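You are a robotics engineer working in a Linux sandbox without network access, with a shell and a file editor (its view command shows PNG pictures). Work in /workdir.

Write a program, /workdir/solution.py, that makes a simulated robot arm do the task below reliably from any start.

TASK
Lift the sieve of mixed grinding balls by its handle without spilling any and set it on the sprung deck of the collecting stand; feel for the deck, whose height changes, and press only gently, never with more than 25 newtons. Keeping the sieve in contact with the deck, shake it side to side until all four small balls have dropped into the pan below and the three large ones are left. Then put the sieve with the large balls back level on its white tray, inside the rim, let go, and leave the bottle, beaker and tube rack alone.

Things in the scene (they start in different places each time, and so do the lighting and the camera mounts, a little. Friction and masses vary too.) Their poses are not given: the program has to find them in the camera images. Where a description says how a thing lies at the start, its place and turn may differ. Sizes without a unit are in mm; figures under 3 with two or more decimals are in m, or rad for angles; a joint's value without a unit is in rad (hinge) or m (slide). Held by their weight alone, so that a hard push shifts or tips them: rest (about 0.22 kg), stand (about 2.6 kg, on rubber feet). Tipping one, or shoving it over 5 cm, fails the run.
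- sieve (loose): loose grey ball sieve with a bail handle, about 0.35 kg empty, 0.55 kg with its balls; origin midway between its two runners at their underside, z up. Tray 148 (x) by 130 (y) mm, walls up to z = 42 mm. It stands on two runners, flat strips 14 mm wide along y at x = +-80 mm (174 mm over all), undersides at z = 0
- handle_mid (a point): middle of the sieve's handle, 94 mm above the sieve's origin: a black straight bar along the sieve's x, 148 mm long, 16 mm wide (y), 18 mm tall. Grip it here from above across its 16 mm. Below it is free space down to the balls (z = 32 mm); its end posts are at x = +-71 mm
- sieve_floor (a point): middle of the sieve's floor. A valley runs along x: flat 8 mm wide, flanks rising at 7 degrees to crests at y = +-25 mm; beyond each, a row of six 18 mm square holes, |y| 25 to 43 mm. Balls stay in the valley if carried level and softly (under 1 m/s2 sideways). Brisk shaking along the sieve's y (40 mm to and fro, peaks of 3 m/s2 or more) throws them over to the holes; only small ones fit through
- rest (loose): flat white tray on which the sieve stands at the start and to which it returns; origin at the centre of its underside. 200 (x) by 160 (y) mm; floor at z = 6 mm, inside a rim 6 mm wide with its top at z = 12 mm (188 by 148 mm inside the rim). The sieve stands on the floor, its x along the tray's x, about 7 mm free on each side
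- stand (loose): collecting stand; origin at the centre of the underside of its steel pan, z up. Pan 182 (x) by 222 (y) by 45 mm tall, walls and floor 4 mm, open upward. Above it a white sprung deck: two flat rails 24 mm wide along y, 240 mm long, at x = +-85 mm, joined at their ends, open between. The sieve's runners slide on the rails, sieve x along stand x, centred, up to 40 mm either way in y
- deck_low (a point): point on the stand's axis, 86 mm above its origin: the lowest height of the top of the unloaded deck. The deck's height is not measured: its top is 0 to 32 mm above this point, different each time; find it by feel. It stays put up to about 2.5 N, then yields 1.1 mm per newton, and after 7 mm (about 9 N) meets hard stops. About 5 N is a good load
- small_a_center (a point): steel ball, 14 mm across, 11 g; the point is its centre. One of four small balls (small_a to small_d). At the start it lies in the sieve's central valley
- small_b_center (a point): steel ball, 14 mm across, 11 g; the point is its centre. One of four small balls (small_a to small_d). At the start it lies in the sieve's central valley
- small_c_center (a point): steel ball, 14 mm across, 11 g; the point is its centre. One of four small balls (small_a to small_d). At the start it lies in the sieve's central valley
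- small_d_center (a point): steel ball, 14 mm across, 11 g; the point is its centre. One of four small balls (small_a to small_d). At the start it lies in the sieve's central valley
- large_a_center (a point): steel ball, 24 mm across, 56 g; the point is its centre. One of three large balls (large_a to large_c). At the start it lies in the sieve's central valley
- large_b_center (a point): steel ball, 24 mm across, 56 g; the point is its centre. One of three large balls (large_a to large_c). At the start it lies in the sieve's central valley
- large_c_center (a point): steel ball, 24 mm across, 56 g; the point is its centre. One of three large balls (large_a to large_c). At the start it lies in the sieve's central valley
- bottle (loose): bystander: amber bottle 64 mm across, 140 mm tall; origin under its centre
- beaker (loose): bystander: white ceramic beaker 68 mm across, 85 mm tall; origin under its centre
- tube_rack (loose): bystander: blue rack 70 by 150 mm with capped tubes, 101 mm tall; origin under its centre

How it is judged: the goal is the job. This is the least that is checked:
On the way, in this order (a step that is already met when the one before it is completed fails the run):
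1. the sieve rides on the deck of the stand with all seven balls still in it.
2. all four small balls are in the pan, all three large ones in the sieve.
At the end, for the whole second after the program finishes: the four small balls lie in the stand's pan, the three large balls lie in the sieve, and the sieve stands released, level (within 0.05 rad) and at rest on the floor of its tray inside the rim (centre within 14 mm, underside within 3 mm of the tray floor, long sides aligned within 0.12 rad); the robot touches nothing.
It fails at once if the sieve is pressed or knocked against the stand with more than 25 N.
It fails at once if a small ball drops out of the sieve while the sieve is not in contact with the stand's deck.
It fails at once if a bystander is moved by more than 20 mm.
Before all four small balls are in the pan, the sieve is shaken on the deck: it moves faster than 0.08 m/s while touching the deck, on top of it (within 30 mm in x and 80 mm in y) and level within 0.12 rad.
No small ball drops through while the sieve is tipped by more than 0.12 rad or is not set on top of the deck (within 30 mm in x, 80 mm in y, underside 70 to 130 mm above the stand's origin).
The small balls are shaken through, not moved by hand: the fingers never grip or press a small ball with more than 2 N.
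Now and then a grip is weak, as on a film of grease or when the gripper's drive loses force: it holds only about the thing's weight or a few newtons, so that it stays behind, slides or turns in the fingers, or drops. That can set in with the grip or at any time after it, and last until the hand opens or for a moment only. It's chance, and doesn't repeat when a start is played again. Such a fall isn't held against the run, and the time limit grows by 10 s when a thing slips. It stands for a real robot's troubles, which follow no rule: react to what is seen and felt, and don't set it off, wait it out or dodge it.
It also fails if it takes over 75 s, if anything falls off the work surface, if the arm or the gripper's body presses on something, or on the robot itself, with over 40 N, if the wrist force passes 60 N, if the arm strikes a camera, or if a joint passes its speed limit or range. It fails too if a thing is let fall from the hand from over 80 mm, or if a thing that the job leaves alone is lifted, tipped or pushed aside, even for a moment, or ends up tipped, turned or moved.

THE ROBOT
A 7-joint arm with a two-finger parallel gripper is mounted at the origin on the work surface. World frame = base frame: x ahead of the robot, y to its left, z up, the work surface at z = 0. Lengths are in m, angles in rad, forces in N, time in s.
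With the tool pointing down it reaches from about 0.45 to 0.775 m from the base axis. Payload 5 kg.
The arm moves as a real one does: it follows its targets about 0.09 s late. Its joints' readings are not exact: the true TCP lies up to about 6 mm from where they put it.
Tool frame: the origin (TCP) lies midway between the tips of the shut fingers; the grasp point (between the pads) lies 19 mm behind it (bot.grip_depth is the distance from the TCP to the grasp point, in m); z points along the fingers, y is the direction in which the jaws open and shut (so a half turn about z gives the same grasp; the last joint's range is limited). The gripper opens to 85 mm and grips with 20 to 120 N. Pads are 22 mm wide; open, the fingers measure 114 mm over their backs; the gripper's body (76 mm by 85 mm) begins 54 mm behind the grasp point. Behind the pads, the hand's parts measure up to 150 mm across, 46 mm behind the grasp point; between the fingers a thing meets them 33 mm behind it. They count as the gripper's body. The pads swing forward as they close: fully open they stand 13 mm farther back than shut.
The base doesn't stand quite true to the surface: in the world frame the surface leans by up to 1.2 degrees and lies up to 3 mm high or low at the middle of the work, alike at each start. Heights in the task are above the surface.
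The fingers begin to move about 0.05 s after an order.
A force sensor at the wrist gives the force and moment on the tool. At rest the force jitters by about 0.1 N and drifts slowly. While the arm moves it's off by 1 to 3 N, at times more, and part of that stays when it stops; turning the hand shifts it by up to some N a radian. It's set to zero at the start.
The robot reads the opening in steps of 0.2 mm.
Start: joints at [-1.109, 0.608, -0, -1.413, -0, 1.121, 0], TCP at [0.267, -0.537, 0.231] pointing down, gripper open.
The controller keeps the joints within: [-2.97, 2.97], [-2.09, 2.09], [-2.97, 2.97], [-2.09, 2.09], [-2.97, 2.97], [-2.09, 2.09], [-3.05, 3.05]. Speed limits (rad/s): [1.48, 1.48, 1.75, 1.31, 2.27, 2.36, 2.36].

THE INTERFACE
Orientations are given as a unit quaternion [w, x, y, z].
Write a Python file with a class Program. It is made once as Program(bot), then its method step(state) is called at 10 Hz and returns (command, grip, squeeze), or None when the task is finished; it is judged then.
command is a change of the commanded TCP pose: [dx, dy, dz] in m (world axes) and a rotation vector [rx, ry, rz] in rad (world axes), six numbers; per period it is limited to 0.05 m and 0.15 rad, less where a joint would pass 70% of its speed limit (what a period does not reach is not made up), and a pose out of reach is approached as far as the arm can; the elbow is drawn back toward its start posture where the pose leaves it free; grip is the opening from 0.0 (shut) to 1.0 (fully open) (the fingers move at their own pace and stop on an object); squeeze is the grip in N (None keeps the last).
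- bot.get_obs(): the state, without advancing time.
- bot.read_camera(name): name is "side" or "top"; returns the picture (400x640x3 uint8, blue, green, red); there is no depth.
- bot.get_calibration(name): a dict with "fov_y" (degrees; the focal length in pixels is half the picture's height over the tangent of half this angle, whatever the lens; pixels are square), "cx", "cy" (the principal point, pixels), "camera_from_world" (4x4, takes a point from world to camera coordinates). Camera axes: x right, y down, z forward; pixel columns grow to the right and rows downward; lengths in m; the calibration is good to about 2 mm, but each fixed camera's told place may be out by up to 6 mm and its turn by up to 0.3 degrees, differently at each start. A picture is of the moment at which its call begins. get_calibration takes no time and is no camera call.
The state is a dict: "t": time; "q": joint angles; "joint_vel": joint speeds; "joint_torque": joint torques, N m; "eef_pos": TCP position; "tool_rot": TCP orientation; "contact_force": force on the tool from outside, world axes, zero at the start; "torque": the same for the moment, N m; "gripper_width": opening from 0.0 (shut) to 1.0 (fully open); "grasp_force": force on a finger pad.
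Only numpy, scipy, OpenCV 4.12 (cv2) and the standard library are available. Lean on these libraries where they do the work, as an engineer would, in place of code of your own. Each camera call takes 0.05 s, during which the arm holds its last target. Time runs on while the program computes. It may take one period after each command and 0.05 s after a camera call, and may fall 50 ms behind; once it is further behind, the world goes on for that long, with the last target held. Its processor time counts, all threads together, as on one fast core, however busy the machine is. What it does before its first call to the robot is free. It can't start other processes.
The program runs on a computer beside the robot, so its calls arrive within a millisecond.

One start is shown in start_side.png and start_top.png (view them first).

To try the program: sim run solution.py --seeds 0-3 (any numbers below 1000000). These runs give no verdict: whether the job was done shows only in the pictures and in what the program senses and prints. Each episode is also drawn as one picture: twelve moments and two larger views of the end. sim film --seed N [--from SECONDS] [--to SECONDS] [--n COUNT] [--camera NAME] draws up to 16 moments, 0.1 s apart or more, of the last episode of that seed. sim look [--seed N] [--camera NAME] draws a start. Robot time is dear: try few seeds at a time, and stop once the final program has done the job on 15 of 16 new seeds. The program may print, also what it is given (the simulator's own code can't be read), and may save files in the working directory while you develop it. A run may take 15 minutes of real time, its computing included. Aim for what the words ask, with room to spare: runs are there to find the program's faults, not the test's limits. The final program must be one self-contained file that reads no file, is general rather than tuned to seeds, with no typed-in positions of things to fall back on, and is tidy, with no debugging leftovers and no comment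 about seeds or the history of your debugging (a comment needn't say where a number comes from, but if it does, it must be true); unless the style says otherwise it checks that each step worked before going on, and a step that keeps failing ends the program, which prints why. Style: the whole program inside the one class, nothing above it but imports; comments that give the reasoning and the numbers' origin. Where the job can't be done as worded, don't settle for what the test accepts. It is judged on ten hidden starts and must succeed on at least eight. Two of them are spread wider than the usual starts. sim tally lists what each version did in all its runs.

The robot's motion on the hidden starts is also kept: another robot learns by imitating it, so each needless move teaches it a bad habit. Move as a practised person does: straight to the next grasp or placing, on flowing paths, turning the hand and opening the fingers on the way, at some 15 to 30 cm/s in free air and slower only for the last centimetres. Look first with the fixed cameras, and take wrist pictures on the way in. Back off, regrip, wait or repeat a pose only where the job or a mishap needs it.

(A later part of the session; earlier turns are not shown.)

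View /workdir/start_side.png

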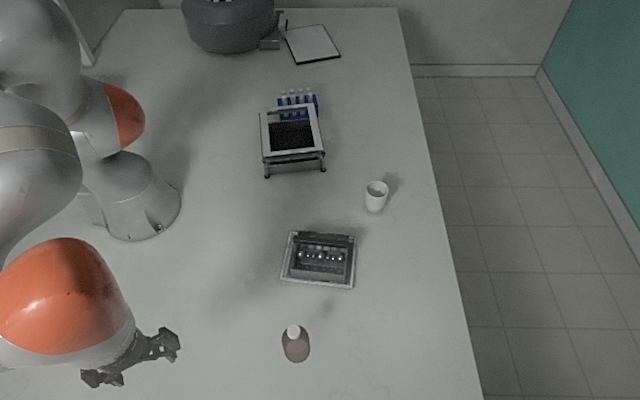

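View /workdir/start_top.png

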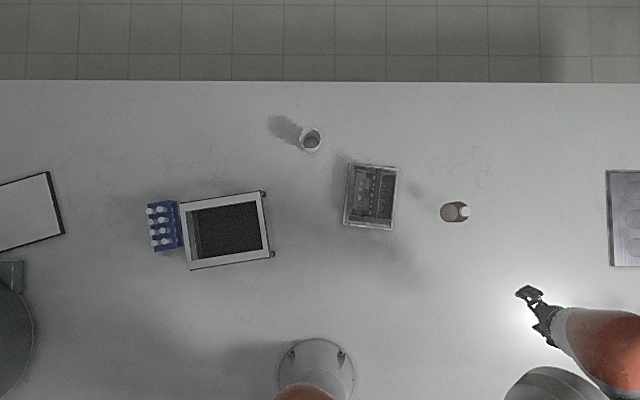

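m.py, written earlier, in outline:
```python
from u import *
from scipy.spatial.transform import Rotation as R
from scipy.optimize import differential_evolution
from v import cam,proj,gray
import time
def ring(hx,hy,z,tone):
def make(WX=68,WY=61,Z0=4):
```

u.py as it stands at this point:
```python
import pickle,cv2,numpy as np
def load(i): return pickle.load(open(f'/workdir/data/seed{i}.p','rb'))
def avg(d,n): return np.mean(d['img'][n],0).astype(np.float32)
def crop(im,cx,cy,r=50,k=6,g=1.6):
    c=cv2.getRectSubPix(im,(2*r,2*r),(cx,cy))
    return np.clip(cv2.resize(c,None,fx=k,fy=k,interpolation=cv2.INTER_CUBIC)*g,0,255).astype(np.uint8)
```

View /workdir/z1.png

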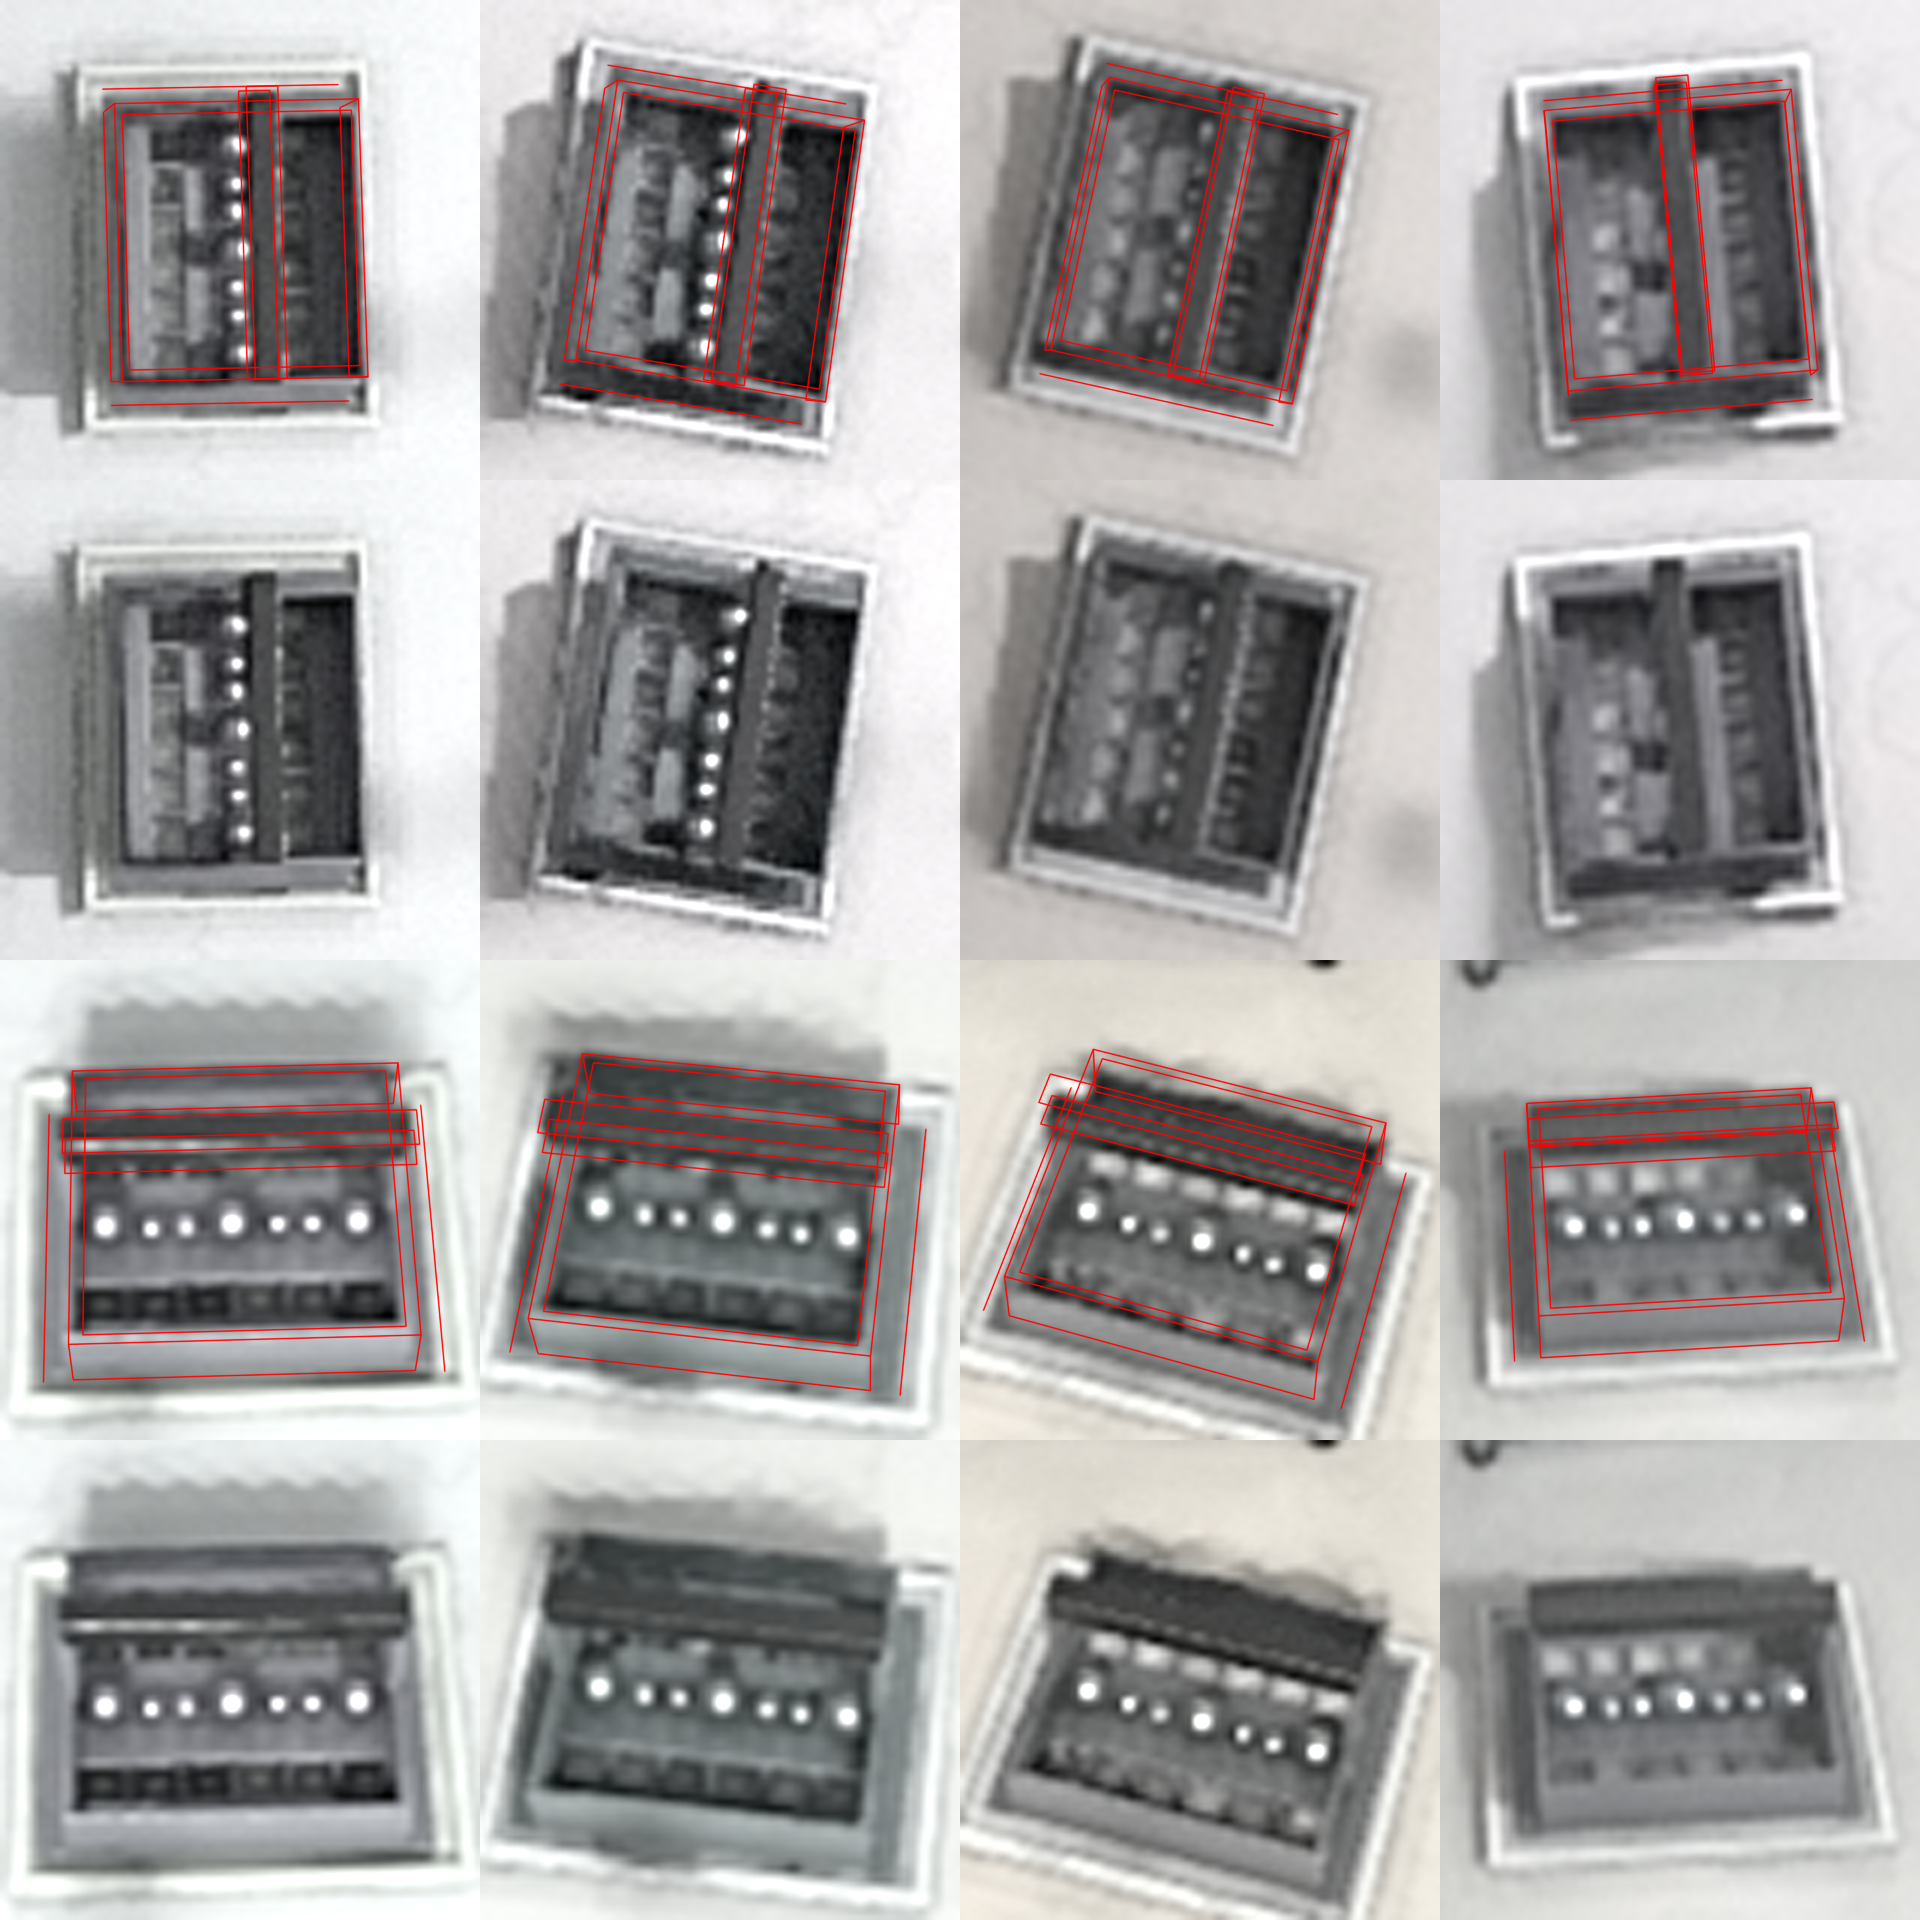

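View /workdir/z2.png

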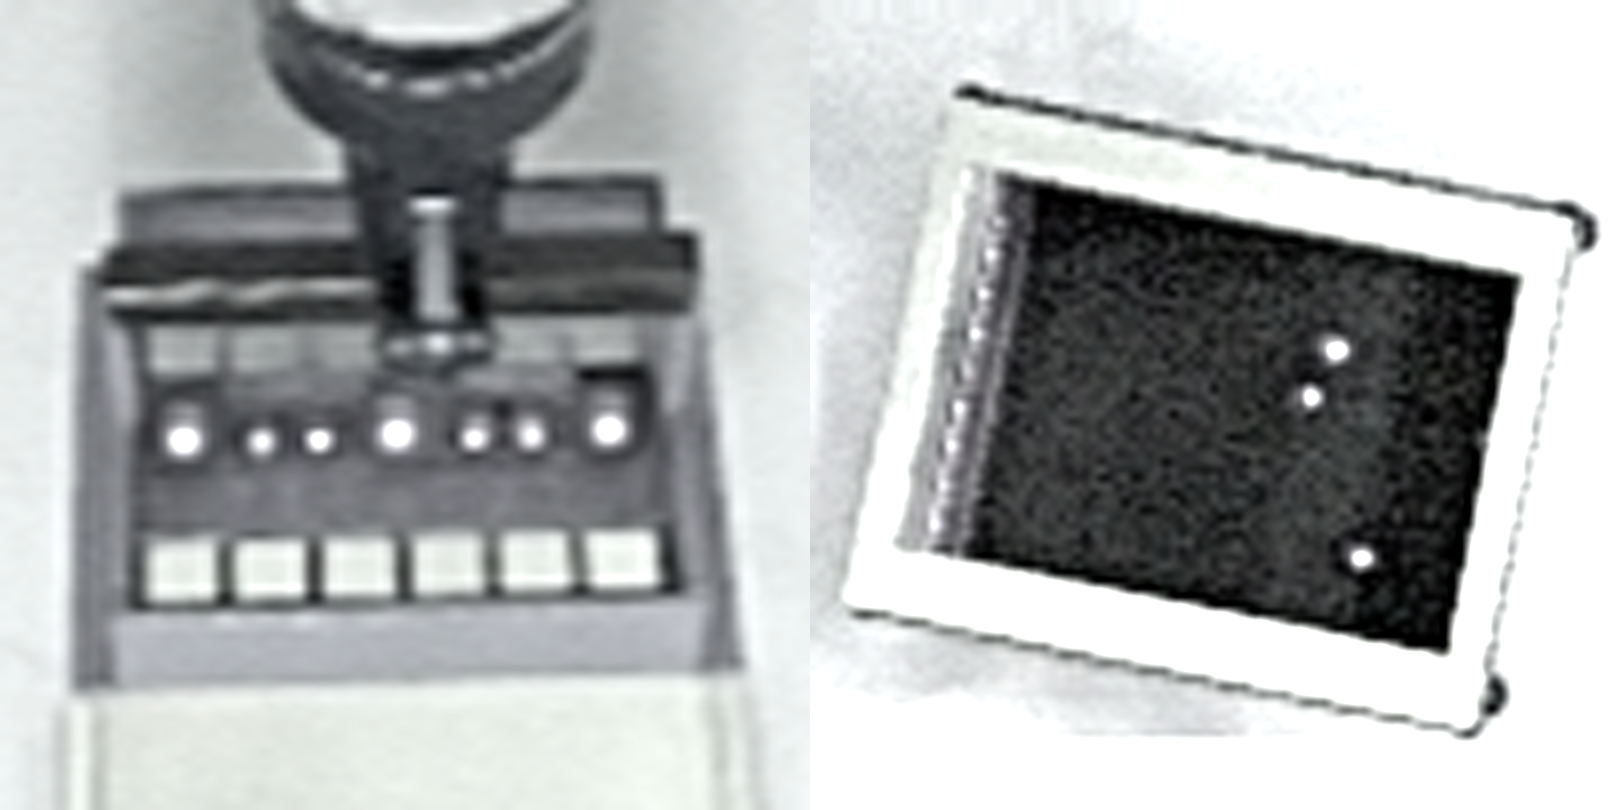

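```bash
cd /workdir; sim film --seed 3 --from 14.4 --to 15.9 --n 16 --camera side; sim film --seed 3 --from 27 --to 35 --n 4 --camera top; python3 - <<'E'
from m import *
d=pickle.load(open('run_189.p','rb'));P=cam(d,'side');P2=cam(d,'top')
pc=d['pics']
cv2.imwrite('z2.png',np.vstack([np.hstack([crop(pc[k][2]['top'].astype('f4'),*proj(P2,pc[k][1]['eef_pos']-[0,0,.04]),50,8) for k in(-2,-1)]),np.hstack([crop(pc[-2][2]['top'].astype('f4'),*proj(P2,d['a'][:3]),50,8,1.5),crop(pc[-2][2]['side'].astype('f4'),*proj(P,d['a'][:3]),50,8,1.5)])]))
E
```

View /workdir/z2.png

```text
picture: /workdir/pics/part_0_3.png
picture: /workdir/pics/part_1_3.png
```

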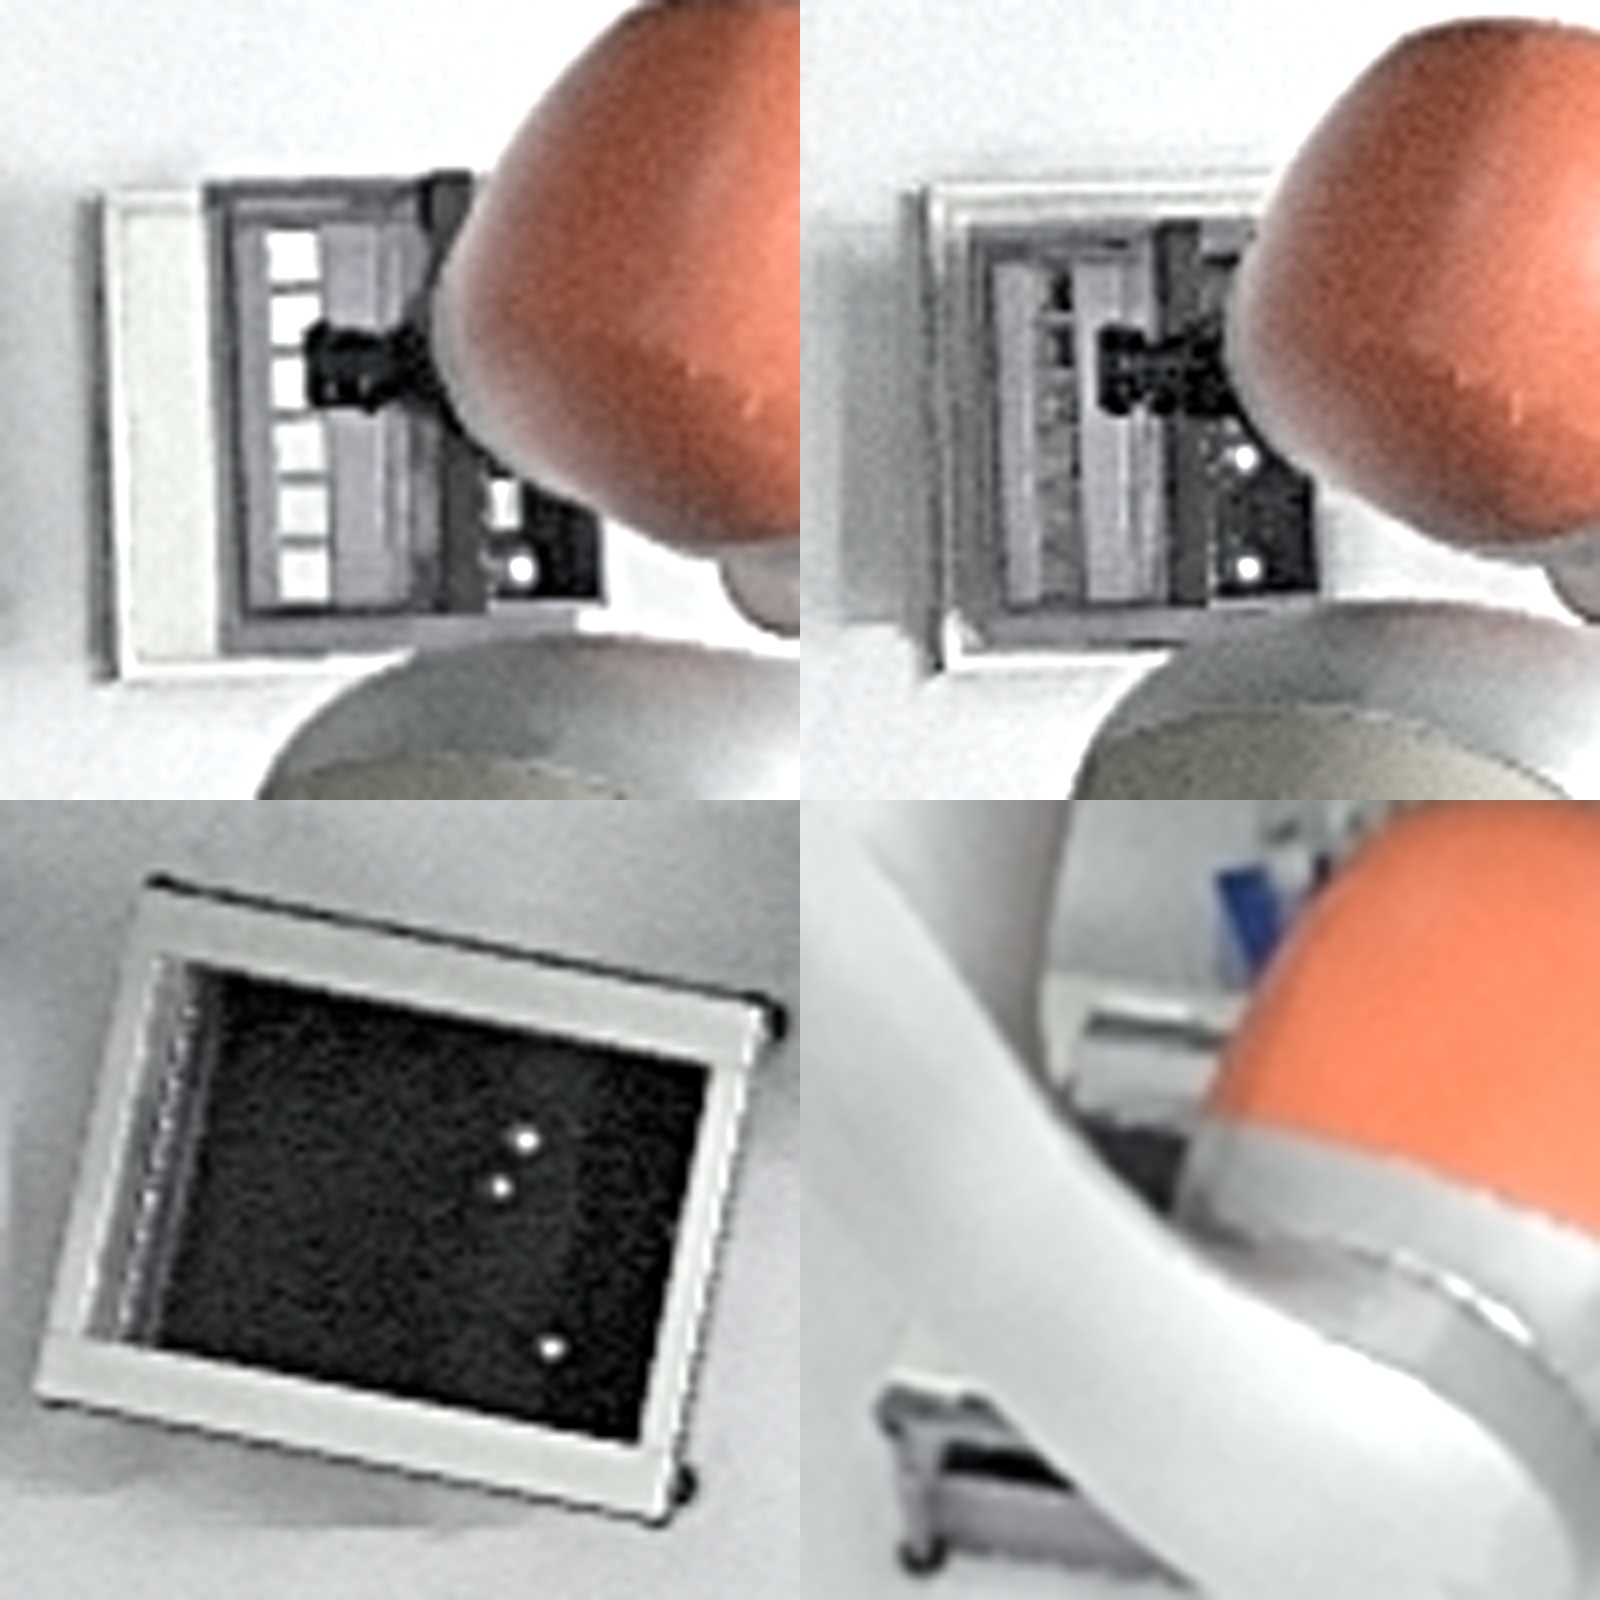

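View /workdir/pics/part_1_3.png

```bash
cd /workdir; python3 - <<'E'
import cv2,numpy as np
a=cv2.imread('pics/part_0_3.png');print(a.shape)
H,W=a.shape[0]//4,a.shape[1]//4
o=[[cv2.resize(a[r*H+int(.27*H):r*H+int(.53*H),c*W+int(.34*W):c*W+int(.54*W)],(480,440),interpolation=cv2.INTER_CUBIC) for c in range(4)] for r in range(4)]
cv2.imwrite('z1.png',cv2.convertScaleAbs(np.vstack([np.hstack(r) for r in o]),alpha=1.7))
E
```

View /workdir/z1.png

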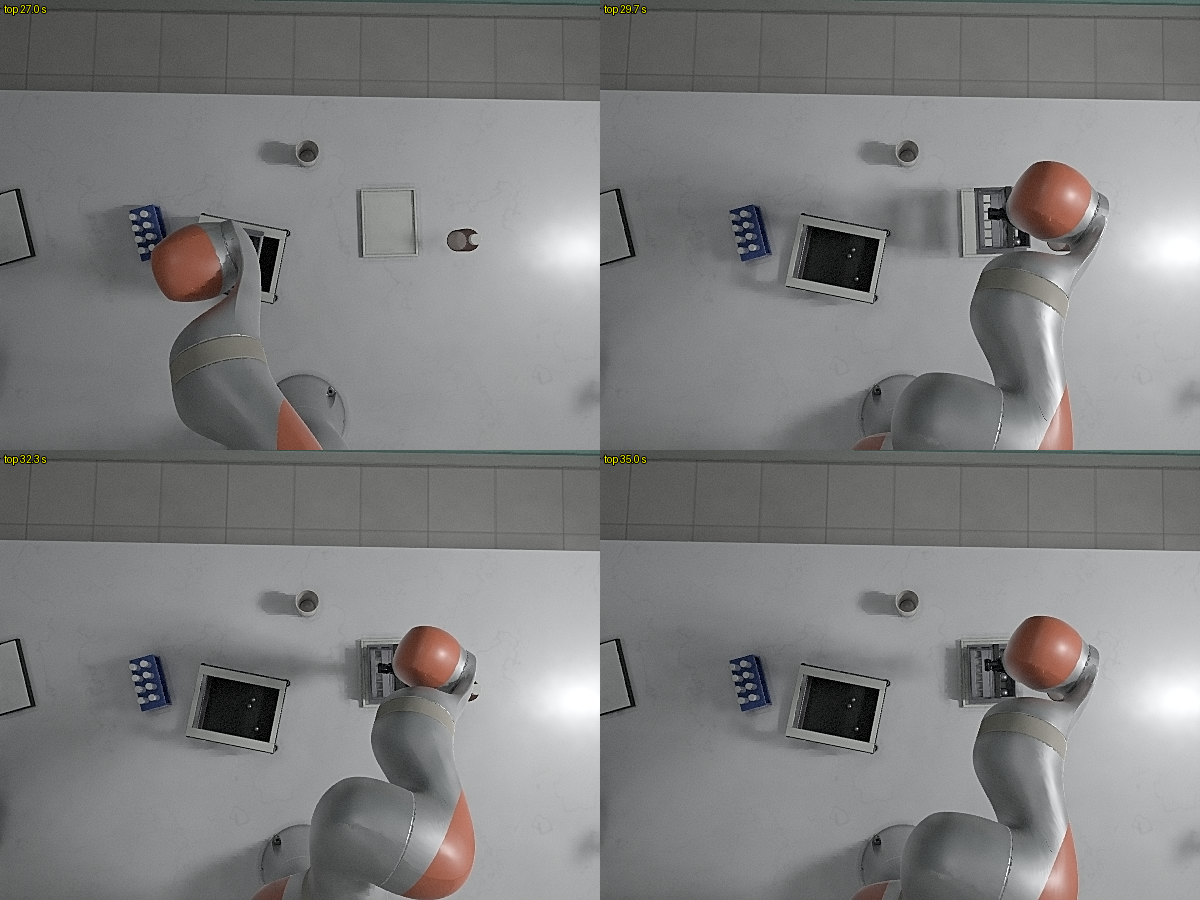

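```text
(900, 1200, 3)
```

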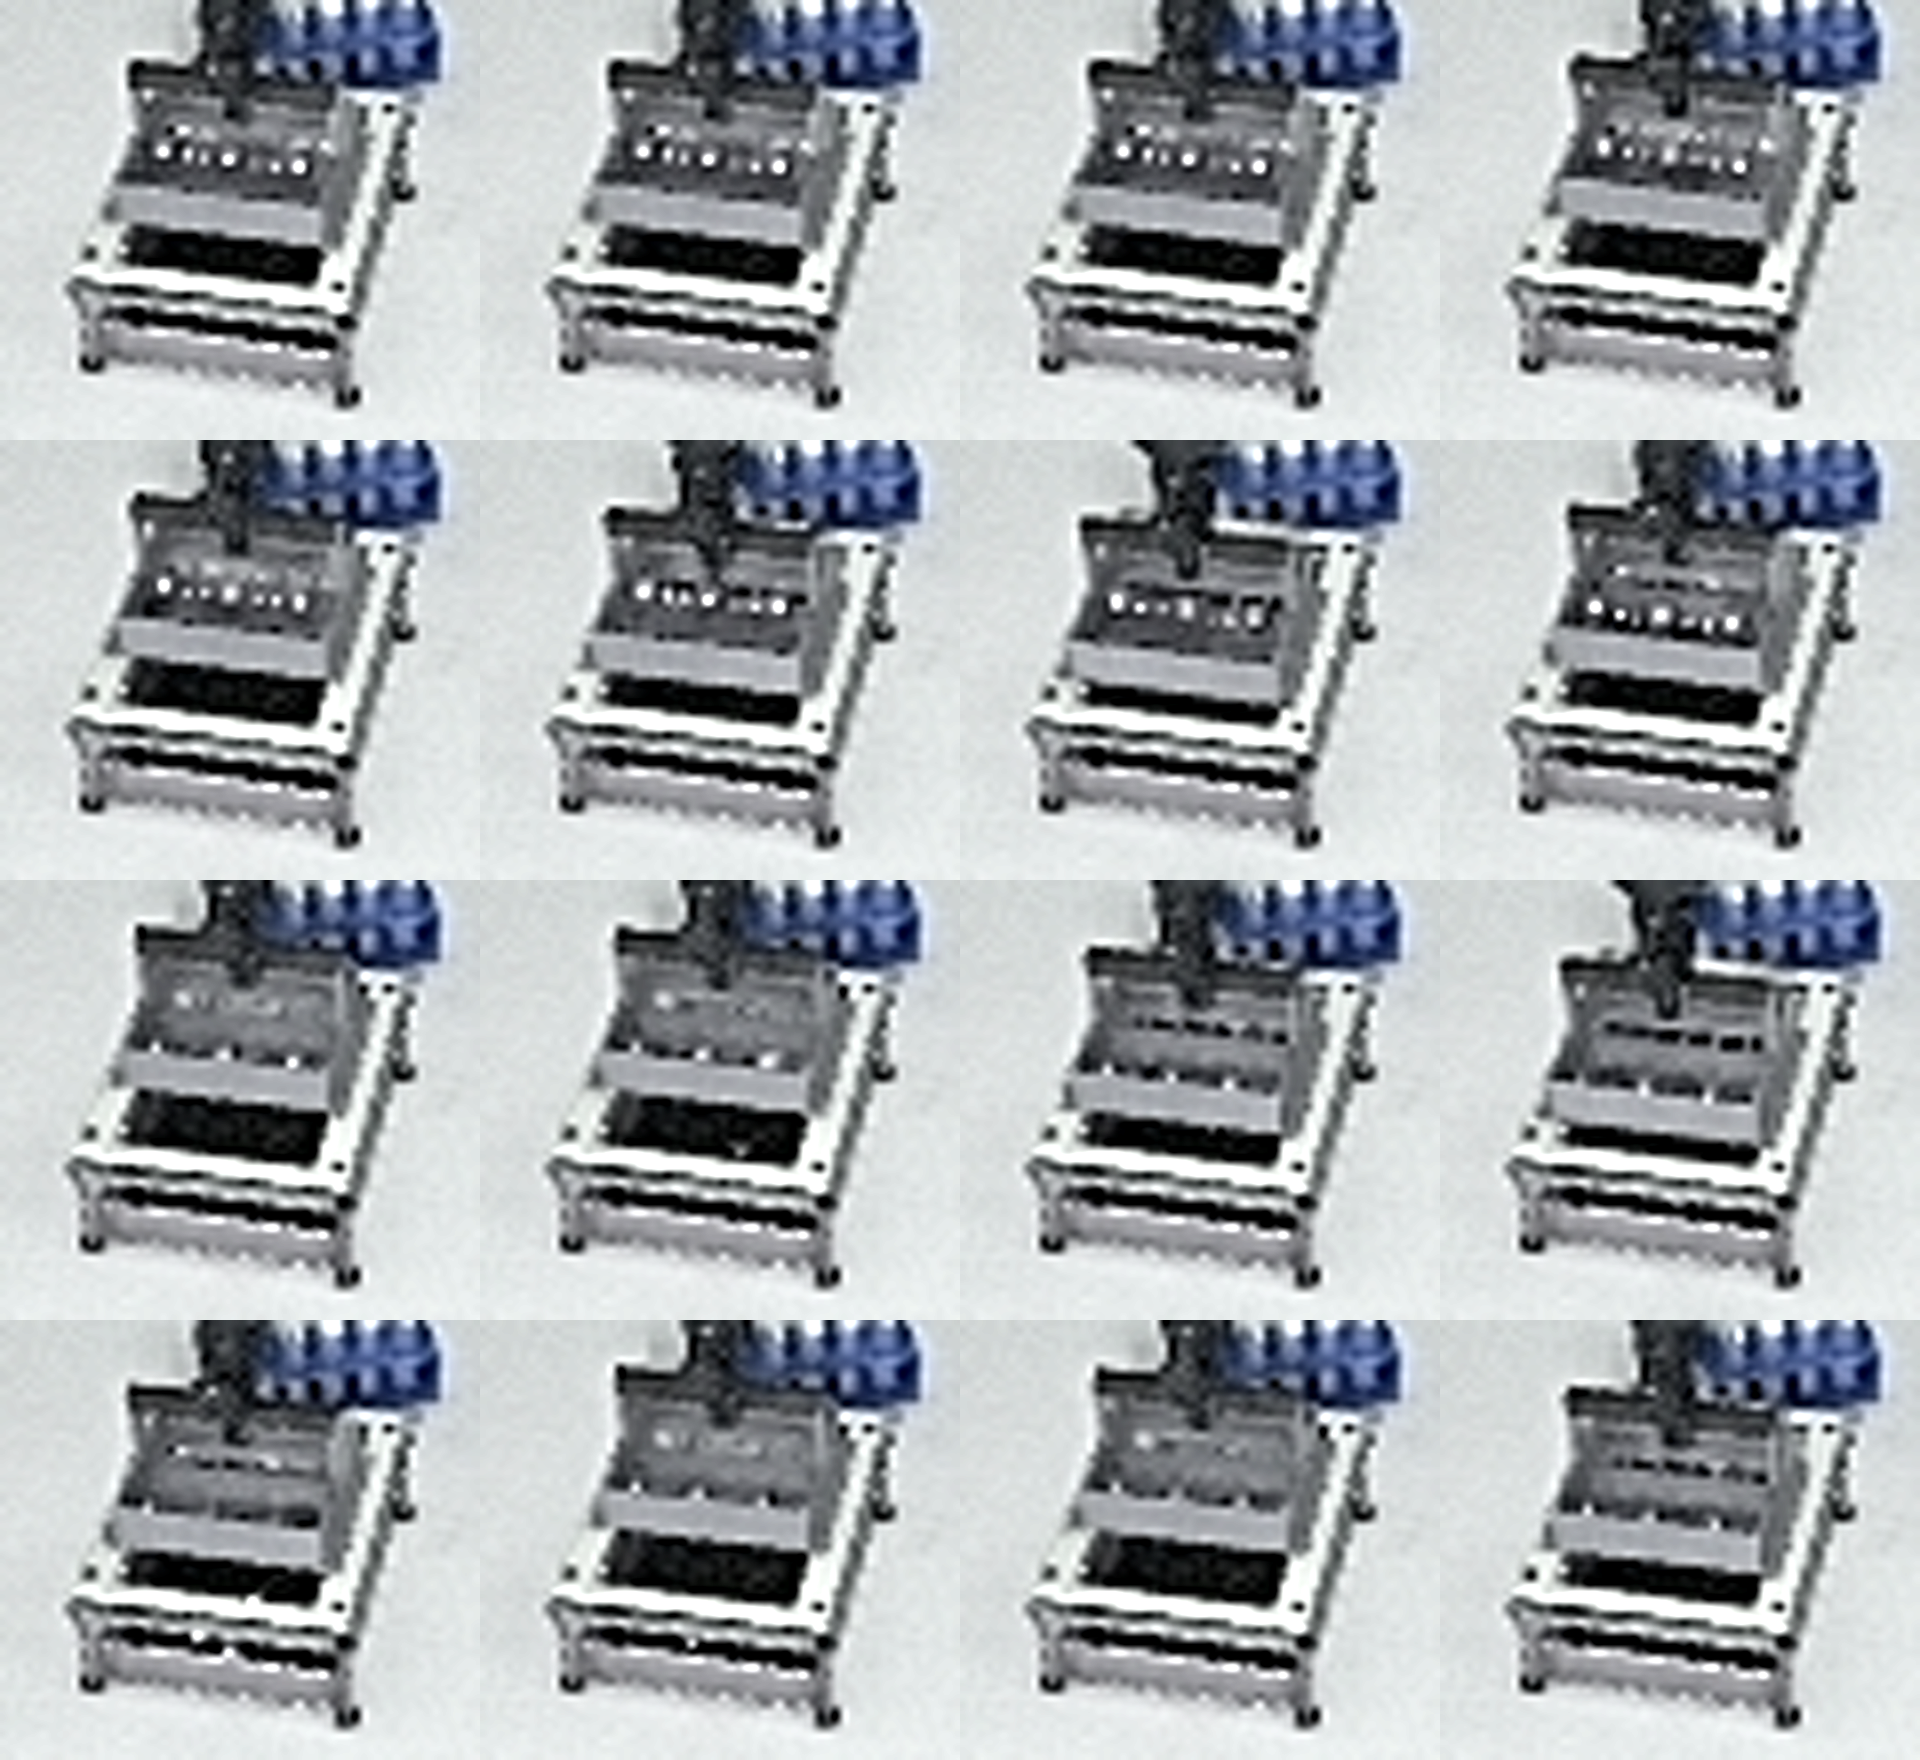

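```bash
cd /workdir; cat > solution.py <<'E'
import cv2
import numpy as np
from scipy.optimize import differential_evolution
from scipy.spatial.transform import Rotation


class Program:
    """Sieves the balls on the sprung deck and returns the sieve to its tray.

    A pose is [x, y, z, roll, pitch, yaw]. Motion is planned for the sieve's origin (with an
    empty hand: for where a held sieve would be), and self.hold turns that into a TCP pose.
    The job is written as generators that yield once per control period.
    """

    class Mishap(Exception):
        """A step went wrong in a way that a new attempt may mend."""

    class Failure(Exception):
        """The job cannot go on."""

    PERIOD = 0.1
    STROKE = 0.085              # the gripper's full opening
    HANDLE_Z = 0.094            # middle of the handle above the sieve's origin
    HANDLE_WIDTH = 0.015        # the 16 mm bar as the gripper reads it, pads compressed
    TRAY_FLOOR = 0.006
    DECK_MID = 0.102            # the deck's top is 86 to 118 mm high
    OPENING = 0.052             # 18 mm free beside the handle; camera and arm err by up to 12
    FIRM, LIGHT = 80.0, 30.0    # squeeze for carrying and shaking; for setting down
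    DECK_LOAD = 5.0             # near the middle of the deck's travel
    DECK_GIVE = 0.0011          # m per N
    UP = np.array([0, 0, 1.0, 0, 0, 0])

    def __init__(self, bot):
        self.build_models()
        self.bot = bot
        self.cameras = {name: self.projection(bot.get_calibration(name))
                        for name in ("top", "side")}
        # Pads 3 mm deeper than the handle's middle, so that they cover it despite height errors.
        self.square_hold = self.matrix([0, 0, self.HANDLE_Z - 0.003 - bot.grip_depth, np.pi, 0, 0])
        self.hold = self.square_hold
        self.offset = np.zeros(6)       # the arm's coordinates minus the cameras', found by touch
        self.opening, self.squeeze = self.OPENING, self.FIRM
        self.holding = self.sifted = False
        self.state = self.pose = self.sent = None
        self.job = self.run()

    def step(self, state):
        self.state = state
        if self.pose is None:
            self.adopt_measured_pose()
        try:
            next(self.job)
        except StopIteration:
            return None
        except self.Failure as why:
            print(f"Stopped: {why}")
            return None
        target = self.matrix(self.pose) @ self.hold
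        turn = Rotation.from_matrix(target[:3, :3] @ self.sent[:3, :3].T).as_rotvec()
        command = np.r_[target[:3, 3] - self.sent[:3, 3], turn]
        self.sent = target
        return command, self.opening / self.STROKE, self.squeeze

    # ------------------------------------------------------------------ geometry

    @staticmethod
    def matrix(pose):
        m = np.eye(4)
        m[:3, :3] = Rotation.from_euler("xyz", pose[3:]).as_matrix()
        m[:3, 3] = pose[:3]
        return m

    @staticmethod
    def axis(pose, k):
        """The level x (k = 0) or y (k = 1) axis of a pose, as a pose increment."""
        angle = pose[5] + k * np.pi / 2
        return np.array([np.cos(angle), np.sin(angle), 0, 0, 0, 0])

    @staticmethod
    def projection(calibration):
        focal = 200 / np.tan(np.radians(calibration["fov_y"]) / 2)
        lens = np.array([[focal, 0, calibration["cx"]], [0, focal, calibration["cy"]], [0, 0, 1]])
        return lens @ np.asarray(calibration["camera_from_world"])[:3]

    @staticmethod
    def project(camera, points):
        h = points @ camera[:, :3].T + camera[:, 3]
        return h[..., :2] / h[..., 2:]

    # ------------------------------------------------------------------ vision

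    def build_models(self):
        """Edge models: rows of (start, end, direction toward the brighter side, 0 if unknown).

        Sizes are the task's, in mm; the sieve's wall thicknesses and the deck's opening along y
        were measured in camera pictures.
        """
        def ring(x, y, z, brighter_outside):
            corners = [(x, y, z), (-x, y, z), (-x, -y, z), (x, -y, z)]
            outward = np.array([(0, 1, 0), (-1, 0, 0), (0, -1, 0), (1, 0, 0)]) * brighter_outside
            return [(corners[i], corners[(i + 1) % 4], outward[i]) for i in range(4)]

        sieve = ring(74, 65, 42, 0) + ring(68, 61, 42, 1) + ring(74, 65, 4, 0)[::2]
        sieve += ring(74, 8, 103, 1) + ring(74, 8, 85, 1)
        for x in (-1, 1):
            sieve.append(((87 * x, -65, 2), (87 * x, 65, 2), (x, 0, 0)))
            sieve += [((74 * x, y, 4), (74 * x, y, 42), (0, 0, 0)) for y in (-65, 65)]
        self.sieve_edges = np.array(sieve, float) / 1000
        self.deck_edges = np.array(ring(73, 106, 0, 1) + ring(97, 120, 0, -1), float) / 1000
        # The tray's pose is that of a sieve standing centred in it, so the rim's top is at 6 mm.
        self.rim_edges = np.array(ring(94, 74, 6, -1) + ring(100, 80, 6, 1), float) / 1000
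        self.rim_edges[:, 2] *= -1
        self.rim_edges[:, 2] *= -1
        self.rim_edges = np.array(ring(94, 74, 6, 1) + ring(100, 80, 6, -1), float) / 1000
        # Boxes that hide edges: the handle, the floor and the four walls.
        self.sieve_boxes = np.array([
            ((-74, -8, 85), (74, 8, 103)), ((-74, -65, 4), (74, 65, 8)),
            ((-74, -65, 4), (74, -61, 42)), ((-74, 61, 4), (74, 65, 42)),
            ((-74, -65, 4), (-68, 65, 42)), ((68, -65, 4), (74, 65, 42))]) / 1000

    def look(self, name):
        """A view: the camera's name and its picture as log brightness, which evens out lighting."""
        grey = cv2.cvtColor(self.bot.read_camera(name), cv2.COLOR_BGR2GRAY)
        return name, np.log(grey.astype(np.float32) + 10)

    def rectify(self, view, pose, half_x, half_y, cell):
        """The picture resampled on the xy plane of a pose; columns along x, rows along y."""
        name, picture = view
        grid = np.array([[cell, 0, -half_x], [0, cell, -half_y], [0, 0, 0], [0, 0, 1]])
        size = (round(2 * half_x / cell) + 1, round(2 * half_y / cell) + 1)
        return cv2.warpPerspective(picture, self.cameras[name] @ self.matrix(pose) @ grid, size,
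                                   flags=cv2.INTER_LINEAR | cv2.WARP_INVERSE_MAP,
                                   borderMode=cv2.BORDER_REPLICATE)

    def search(self, view, height, layers):
        """Search the arm's reach for nested rectangles (half x, half y, tone) at any turn.

        Returns (correlation, pose) for each turn, best first.
        """
        cell, radius, half_x, half_y = 0.006, 24, 0.39, 0.57
        middle = np.array([0.58, 0, height, 0, 0, 0])
        plan = self.rectify((view[0], cv2.GaussianBlur(view[1], (0, 0), 0.8)),
                            middle, half_x, half_y, cell)
        x, y = np.meshgrid(*[np.arange(-radius, radius + 1) * cell] * 2)
        found = []
        for yaw in np.radians(np.arange(-90, 90, 7.5)):
            u, v = abs(x * np.cos(yaw) + y * np.sin(yaw)), abs(y * np.cos(yaw) - x * np.sin(yaw))
            template = np.zeros_like(u)
            for hx, hy, tone in layers:
                template += np.clip(0.5 + np.minimum(hx - u, hy - v) / cell, 0, 1) * (tone - template)
            match = cv2.matchTemplate(plan, template.astype(np.float32), cv2.TM_CCOEFF_NORMED)
            _, score, _, corner = cv2.minMaxLoc(match)
            place = (np.array(corner) + radius) * cell - [half_x, half_y]
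            found.append((score, middle + np.r_[place, 0, 0, 0, yaw]))
        return sorted(found, key=lambda f: -f[0])

    def edge_scorer(self, view, edges, pose, blur):
        """A function that rates poses (4x4 matrices near pose) by the contrast across the edges."""
        name, picture = view
        camera = self.cameras[name] @ self.matrix(pose)
        start, end, brighter = edges.transpose(1, 0, 2)
        points = start[:, None] + (end - start)[:, None] * np.linspace(0.06, 0.94, 10)[:, None]
        tangent = self.project(camera, end) - self.project(camera, start)
        length = np.linalg.norm(tangent, axis=1)
        normal = tangent[:, ::-1] * [1, -1] / length[:, None]
        side = self.project(camera, start + brighter) - self.project(camera, start)
        normal *= np.where((side * normal).sum(1) < 0, -1, 1)[:, None]
        signed = brighter.any(axis=1)
        weight = np.repeat(length[:, None], points.shape[1], axis=1)
        if edges is not self.deck_edges:
            # Leave out points whose line of sight crosses the sieve. The handle is evenly black,
            # so only its outline shows: its other edges are those whose line runs on into it.
            sight = -np.linalg.solve(camera[:, :3], camera[:, 3]) - points
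            for k, (low, high) in enumerate(self.sieve_boxes):
                a, b = (low + 1e-4 - points) / sight, (high - 1e-4 - points) / sight
                enter, leave = np.minimum(a, b).max(-1), np.maximum(a, b).min(-1)
                weight[(enter < leave) & ((leave > 0) | (k == 0))] = 0
        seen = weight.any(axis=1)
        weight, normal, signed = weight[seen] / weight.sum(), normal[seen], signed[seen]
        points = np.c_[points[seen].reshape(-1, 3), np.ones(weight.size)].T
        smooth = cv2.GaussianBlur(picture, (0, 0), blur)
        # Scaled so that a step of about 30 % in brightness saturates, whatever the blur.
        slope = cv2.merge([cv2.Sobel(smooth, -1, 1, 0, scale=blur + 0.5),
                           cv2.Sobel(smooth, -1, 0, 1, scale=blur + 0.5)])

        def score(matrices):
            h = (self.cameras[name] @ matrices @ points).astype(np.float32)
            g = cv2.remap(slope, h[:, 0] / h[:, 2], h[:, 1] / h[:, 2], cv2.INTER_LINEAR)
            g = g.reshape(len(h), *weight.shape, 2)
            across = g[..., 0] * normal[:, :1] + g[..., 1] * normal[:, 1:]
            contrast = (np.tanh(across) * weight).sum(-1)
            return np.where(signed, contrast, abs(contrast)).sum(-1)
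        return score

    def fit(self, views, models, pose, spread, effort=1, blur=0.6):
        """The pose that best explains the views' edges, and its score (1 at most).

        spread bounds the search on each of the six axes of the given pose; 0 keeps an axis fixed.
        """
        scorers = [self.edge_scorer(v, m, pose, blur) for v in views for m in models]
        base, free = self.matrix(pose), np.flatnonzero(spread)

        def matrices(x):
            moves = np.zeros((x.shape[1], 6))
            moves[:, free] = x.T
            m = np.tile(np.eye(4), (len(moves), 1, 1))
            m[:, :3, :3] = Rotation.from_rotvec(moves[:, 3:]).as_matrix()
            m[:, :3, 3] = moves[:, :3]
            return base @ m

        def cost(x):
            m = matrices(x)
            return -sum(score(m) for score in scorers) / len(scorers)

        best = differential_evolution(
            cost, [(-spread[k], spread[k]) for k in free], x0=np.zeros(len(free)),
            popsize=20 * effort, maxiter=18 + 4 * effort, tol=0.003, mutation=(0.4, 0.9),
            recombination=0.9, polish=False, vectorized=True, updating="deferred", rng=0)
        return self.pose_of(matrices(best.x[:, None])[0]), -best.fun

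    @staticmethod
    def pose_of(matrix):
        return np.r_[matrix[:3, 3], Rotation.from_matrix(matrix[:3, :3]).as_euler("xyz")]

    def survey(self):
        """Find the deck and the sieve in its tray, and bring the two cameras into agreement."""
        top, side = self.look("top"), self.look("side")
        # The stand is a white frame round a black pan.
        _, deck = self.search(top, self.DECK_MID, [(0.097, 0.120, 0.4), (0.073, 0.106, -1)])[0]
        deck, deck_score = self.fit([top], [self.deck_edges], deck, [0.01, 0.01, 0.02, 0, 0, 0.1])
        # With the stand painted out, the sieve is the one large dark rectangle. Its outline is
        # nearly square, so the best match and the best one across it are both tried.
        outline = np.array([[1, 1, 0], [1, -1, 0], [-1, -1, 0], [-1, 1, 0]]) * [0.097, 0.120, 0]
        outline = self.project(self.cameras["top"] @ self.matrix(deck), outline)
        painted = cv2.fillConvexPoly(top[1].copy(), np.int32(outline.round()), float(np.median(top[1])))
        found = self.search(("top", painted), 0.02, [(0.092, 0.072, -0.6), (0.074, 0.065, -1)])
        first = found[0][1]
        across = next(p for _, p in found if abs(np.sin(p[5] - first[5])) > 0.8)
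        both = [self.sieve_edges, self.rim_edges]
        tray, tray_score = max(
            (self.fit([top], both, np.r_[p[:2], self.TRAY_FLOOR, p[3:]], [0.02, 0.02, 0, 0, 0, 0.15])
             for p in (first, across)), key=lambda f: f[1])
        # Each camera's told pose is out by several mm: shift the side camera so that it agrees
        # with the top one about the tray. The two then give the deck's height relative to it.
        seen, side_score = self.fit([side], both, tray, [0.02, 0.025, 0, 0, 0, 0])
        self.cameras["side"] = self.cameras["side"] @ self.matrix(seen - tray)
        deck[2] = self.DECK_MID
        deck, _ = self.fit([top, side], [self.deck_edges], deck, [0.01, 0.01, 0.03, 0, 0, 0.02])
        self.dbg = deck_score, tray_score, side_score, seen - tray
        self.tray, self.deck = tray, deck
E
python3 - <<'E'
import re
s=open('/workdir/solution.py').read()
s=s.replace("""        self.rim_edges = np.array(ring(94, 74, 6, -1) + ring(100, 80, 6, 1), float) / 1000
        self.rim_edges[:, 2] *= -1
        self.rim_edges[:, 2] *= -1
""","")
open('/workdir/solution.py','w').write(s)
E
cat > off.py <<'E'
from u import *
import time,sys
from solution import Program
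cv2.setNumThreads(1)
np.set_printoptions(precision=1,suppress=True,linewidth=200)
class Bot:
    grip_depth=.0187
    def __init__(s,cal,img): s.cal=cal;s.img=img
    def get_calibration(s,n): return s.cal[n]
    def read_camera(s,n): return s.img[n]
def mk(seed,k=0):
    d=load(seed);Program.run=getattr(Program,'run',lambda s:None)
    return Program(Bot(d['cal'],{n:d['img'][n][k] for n in d['img']}))
if __name__=='__main__':
  A=[]
  for s in range(24):
    p=mk(s);t=time.process_time();p.survey();t=time.process_time()-t
    top,side=p.look('top'),p.look('side')
    a,sa=p.fit([top],[p.sieve_edges],p.tray,[.01,.01,0,0,0,.06],2)
    t1=time.process_time();b,sb=p.fit([side],[p.sieve_edges],p.tray,[.02,0,.025,0,.3,0]);t1=time.process_time()-t1
    print(s,'%.2f %.2f | %.2f %.2f %.2f'%(t,t1,*p.dbg[:3]),p.tray[[0,1,5]]*1e3,p.deck[[0,1,2,5]]*1e3,p.dbg[3][:2]*1e3,'| %.2f'%sa,(a-p.tray)[[0,1,5]]*1e3,'%.2f'%sb,(b-p.tray)[[0,2,4]]*1e3)
    A.append(np.r_[p.tray[:2],p.dbg[3][:2],p.deck[:3]])
  A=np.array(A);X=np.c_[np.ones(24),A[:,0]-.54,A[:,1]]
  print(np.linalg.lstsq(X,A[:,2:4],rcond=None)[0]*1e3)
E
OMP_NUM_THREADS=1 python3 off.py
```

```text
0 0.31 0.04 | 0.93 0.55 0.54 [ 623.9   60.2 -250.9] [ 465.6 -166.5   93.5  114.6] [-8.7 -0.2] | 0.73 [4.  5.5 3.6] 0.78 [ 4.   5.4 -4.6]
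1 0.38 0.05 | 0.83 0.47 0.48 [ 560.6 -248.7  221. ] [438.1 116.2  98.  -48.1] [  6.  -11.7] | 0.70 [ -1.7   0.1 -12.4] 0.59 [-4.9  1.5 12.7]
2 0.32 0.05 | 0.90 0.68 0.60 [ 490.   263.2 -209.9] [ 503.9  -52.8  106.  -218.6] [-1.5  1.3] | 0.72 [-0.1 -0.6 -5.6] 0.72 [ 0.5  1.9 -8.8]
3 0.33 0.04 | 0.97 0.37 0.58 [ 568.1 -244.8   43. ] [ 455.8  190.4  102.4 -170.4] [1.3 5.9] | 0.56 [-4.9  3.8 14.3] 0.75 [-2.3  3.5 39.5]
4 0.37 0.04 | 0.80 0.56 0.46 [ 442.5  278.6 -219.5] [ 600.6 -241.3   91.8 -163.9] [-2.4 -1.3] | 0.61 [1.6 7.7 4.6] 0.67 [ 0.6  6.8 19.7]
5 0.37 0.06 | 0.96 0.65 0.59 [ 556.7 -217.7 -113.4] [ 519.6  302.4  103.5 -228.8] [0.3 1.7] | 0.73 [4.  0.4 4.4] 0.81 [  5.9   3.4 -10.9]
6 0.27 0.04 | 0.86 0.50 0.51 [586.6 280.1 -71.6] [497.9 -92.5  90.1 -86. ] [5.2 4.2] | 0.68 [ -2.7  -0.1 -12.7] 0.79 [-1.6  1.4 24.4]
7 0.34 0.04 | 0.96 0.48 0.60 [ 520.8 -266.3 -139.9] [482.8 119.2  84.9 164.4] [-3.1  4.9] | 0.49 [-2.1  0.8 -1.3] 0.69 [-0.4  1.8  3.3]
8 0.31 0.04 | 0.81 0.56 0.52 [516.7 254.9 136.2] [ 580.4 -285.2  115.1  -64.4] [-1.9 -9.1] | 0.66 [-0.1 -3.1 -6.4] 0.73 [-0.7  2.8 19.8]
9 0.31 0.04 | 0.93 0.58 0.55 [ 613.4 -219.9  128.4] [453.5  53.3  91.5 207.9] [-10.4   0.9] | 0.66 [  0.2   0.2 -10. ] 0.60 [-1.4  2.9 53.5]
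10 0.30 0.04 | 0.92 0.50 0.45 [ 615.3  179.9 -179.9] [ 463.2 -115.4  104.2  168.1] [-3.9 10.3] | 0.59 [ 2.7  6.5 11.3] 0.69 [4.  5.3 0.3]
11 0.34 0.04 | 0.87 0.59 0.58 [ 520.8   70.8 -238.5] [ 434.3 -255.2   98.1 -180.8] [6.1 3. ] | 0.65 [  2.7   5.1 -10.7] 0.71 [ 1.6  3.1 -7.9]
12 0.38 0.03 | 0.90 0.45 0.51 [ 497.3 -122.5 -170.9] [ 601.3  110.6  100.7 -193.3] [-7.5  1.1] | 0.69 [ 1.6 -2.4  4.8] 0.65 [ 3.2 -5.4 10. ]
13 0.28 0.03 | 0.97 0.47 0.59 [ 451.4 -208.  -127.3] [ 590.8  123.6  105.4 -253.1] [-10.3   2. ] | 0.63 [  4.   -1.8 -30.3] 0.69 [ 4.7  2.8 45.2]
14 0.31 0.04 | 0.98 0.68 0.63 [ 509.6 -282.1  184. ] [440.5 247.3  98.2 113.9] [ 1.  -4.9] | 0.77 [2.7 1.5 2. ] 0.71 [  1.6   5.3 -21. ]
15 0.38 0.04 | 0.85 0.40 0.50 [ 621.5  218.6 -231.7] [ 607.5 -217.4   88.3  -73.9] [-2.6 -4.9] | 0.63 [2.6 1.5 1.6] 0.73 [ 4.9  5.3 21.6]
16 0.28 0.03 | 0.90 0.58 0.53 [ 529.7 -151.6  -76.4] [558.7 137.1 111.6 177.2] [2.9 1.2] | 0.74 [ 2.1 -1.  -6.6] 0.68 [ 3.1 -2.4 42.4]
17 0.28 0.04 | 0.91 0.57 0.49 [535.8 246.7 -73.1] [ 496.4 -178.9   94.9   54.5] [ 1.4 -9.8] | 0.75 [ -2.8   0.7 -17.3] 0.77 [-0.6  3.1 22.9]
18 0.29 0.04 | 0.95 0.55 0.70 [ 618.1 -211.2 -201.8] [471.8 134.5  91.2  40.1] [-1.7  4.2] | 0.58 [-3.5  0.8  9.2] 0.79 [-0.8  2.9 12.7]
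19 0.33 0.04 | 0.95 0.44 0.52 [ 557.2 -175.5 -213.4] [515.  132.9  97.5  22. ] [-2.9 -4.4] | 0.57 [  4.9   5.2 -10.3] 0.73 [3.  7.2 5.2]
20 0.37 0.05 | 0.92 0.39 0.57 [ 395.6 -275.1   10.7] [512.8  70.9  98.  244.1] [2.7 4.9] | 0.44 [ 0.4  0.9 -6.5] 0.77 [-0.2  4.6 -4.7]
21 0.30 0.03 | 0.83 0.54 0.58 [ 568.5  147.8 -202.5] [ 417.9 -260.8  116.9 -195.6] [-10.3 -11.5] | 0.61 [0.9 1.8 8.6] 0.77 [ 2.3  0.3 -6.3]
22 0.27 0.02 | 0.91 0.55 0.53 [619.6 -49.   71.7] [588.  270.7 103.7 160.2] [-2.4  5.2] | 0.57 [-1.3  5.1 -3. ] 0.69 [-0.9  4.4 12.5]
23 0.16 0.02 | 0.78 0.61 0.52 [ 509.6  302.5 -206. ] [ 600.3 -242.4  114.  -142.6] [-11.2  -2.6] | 0.73 [ -1.1   1.  -16.8] 0.72 [-1.8  2.7 11.5]
[[-2.3 -0.5]
 [-7.3  6.1]
 [-2.5 -5.9]]
```

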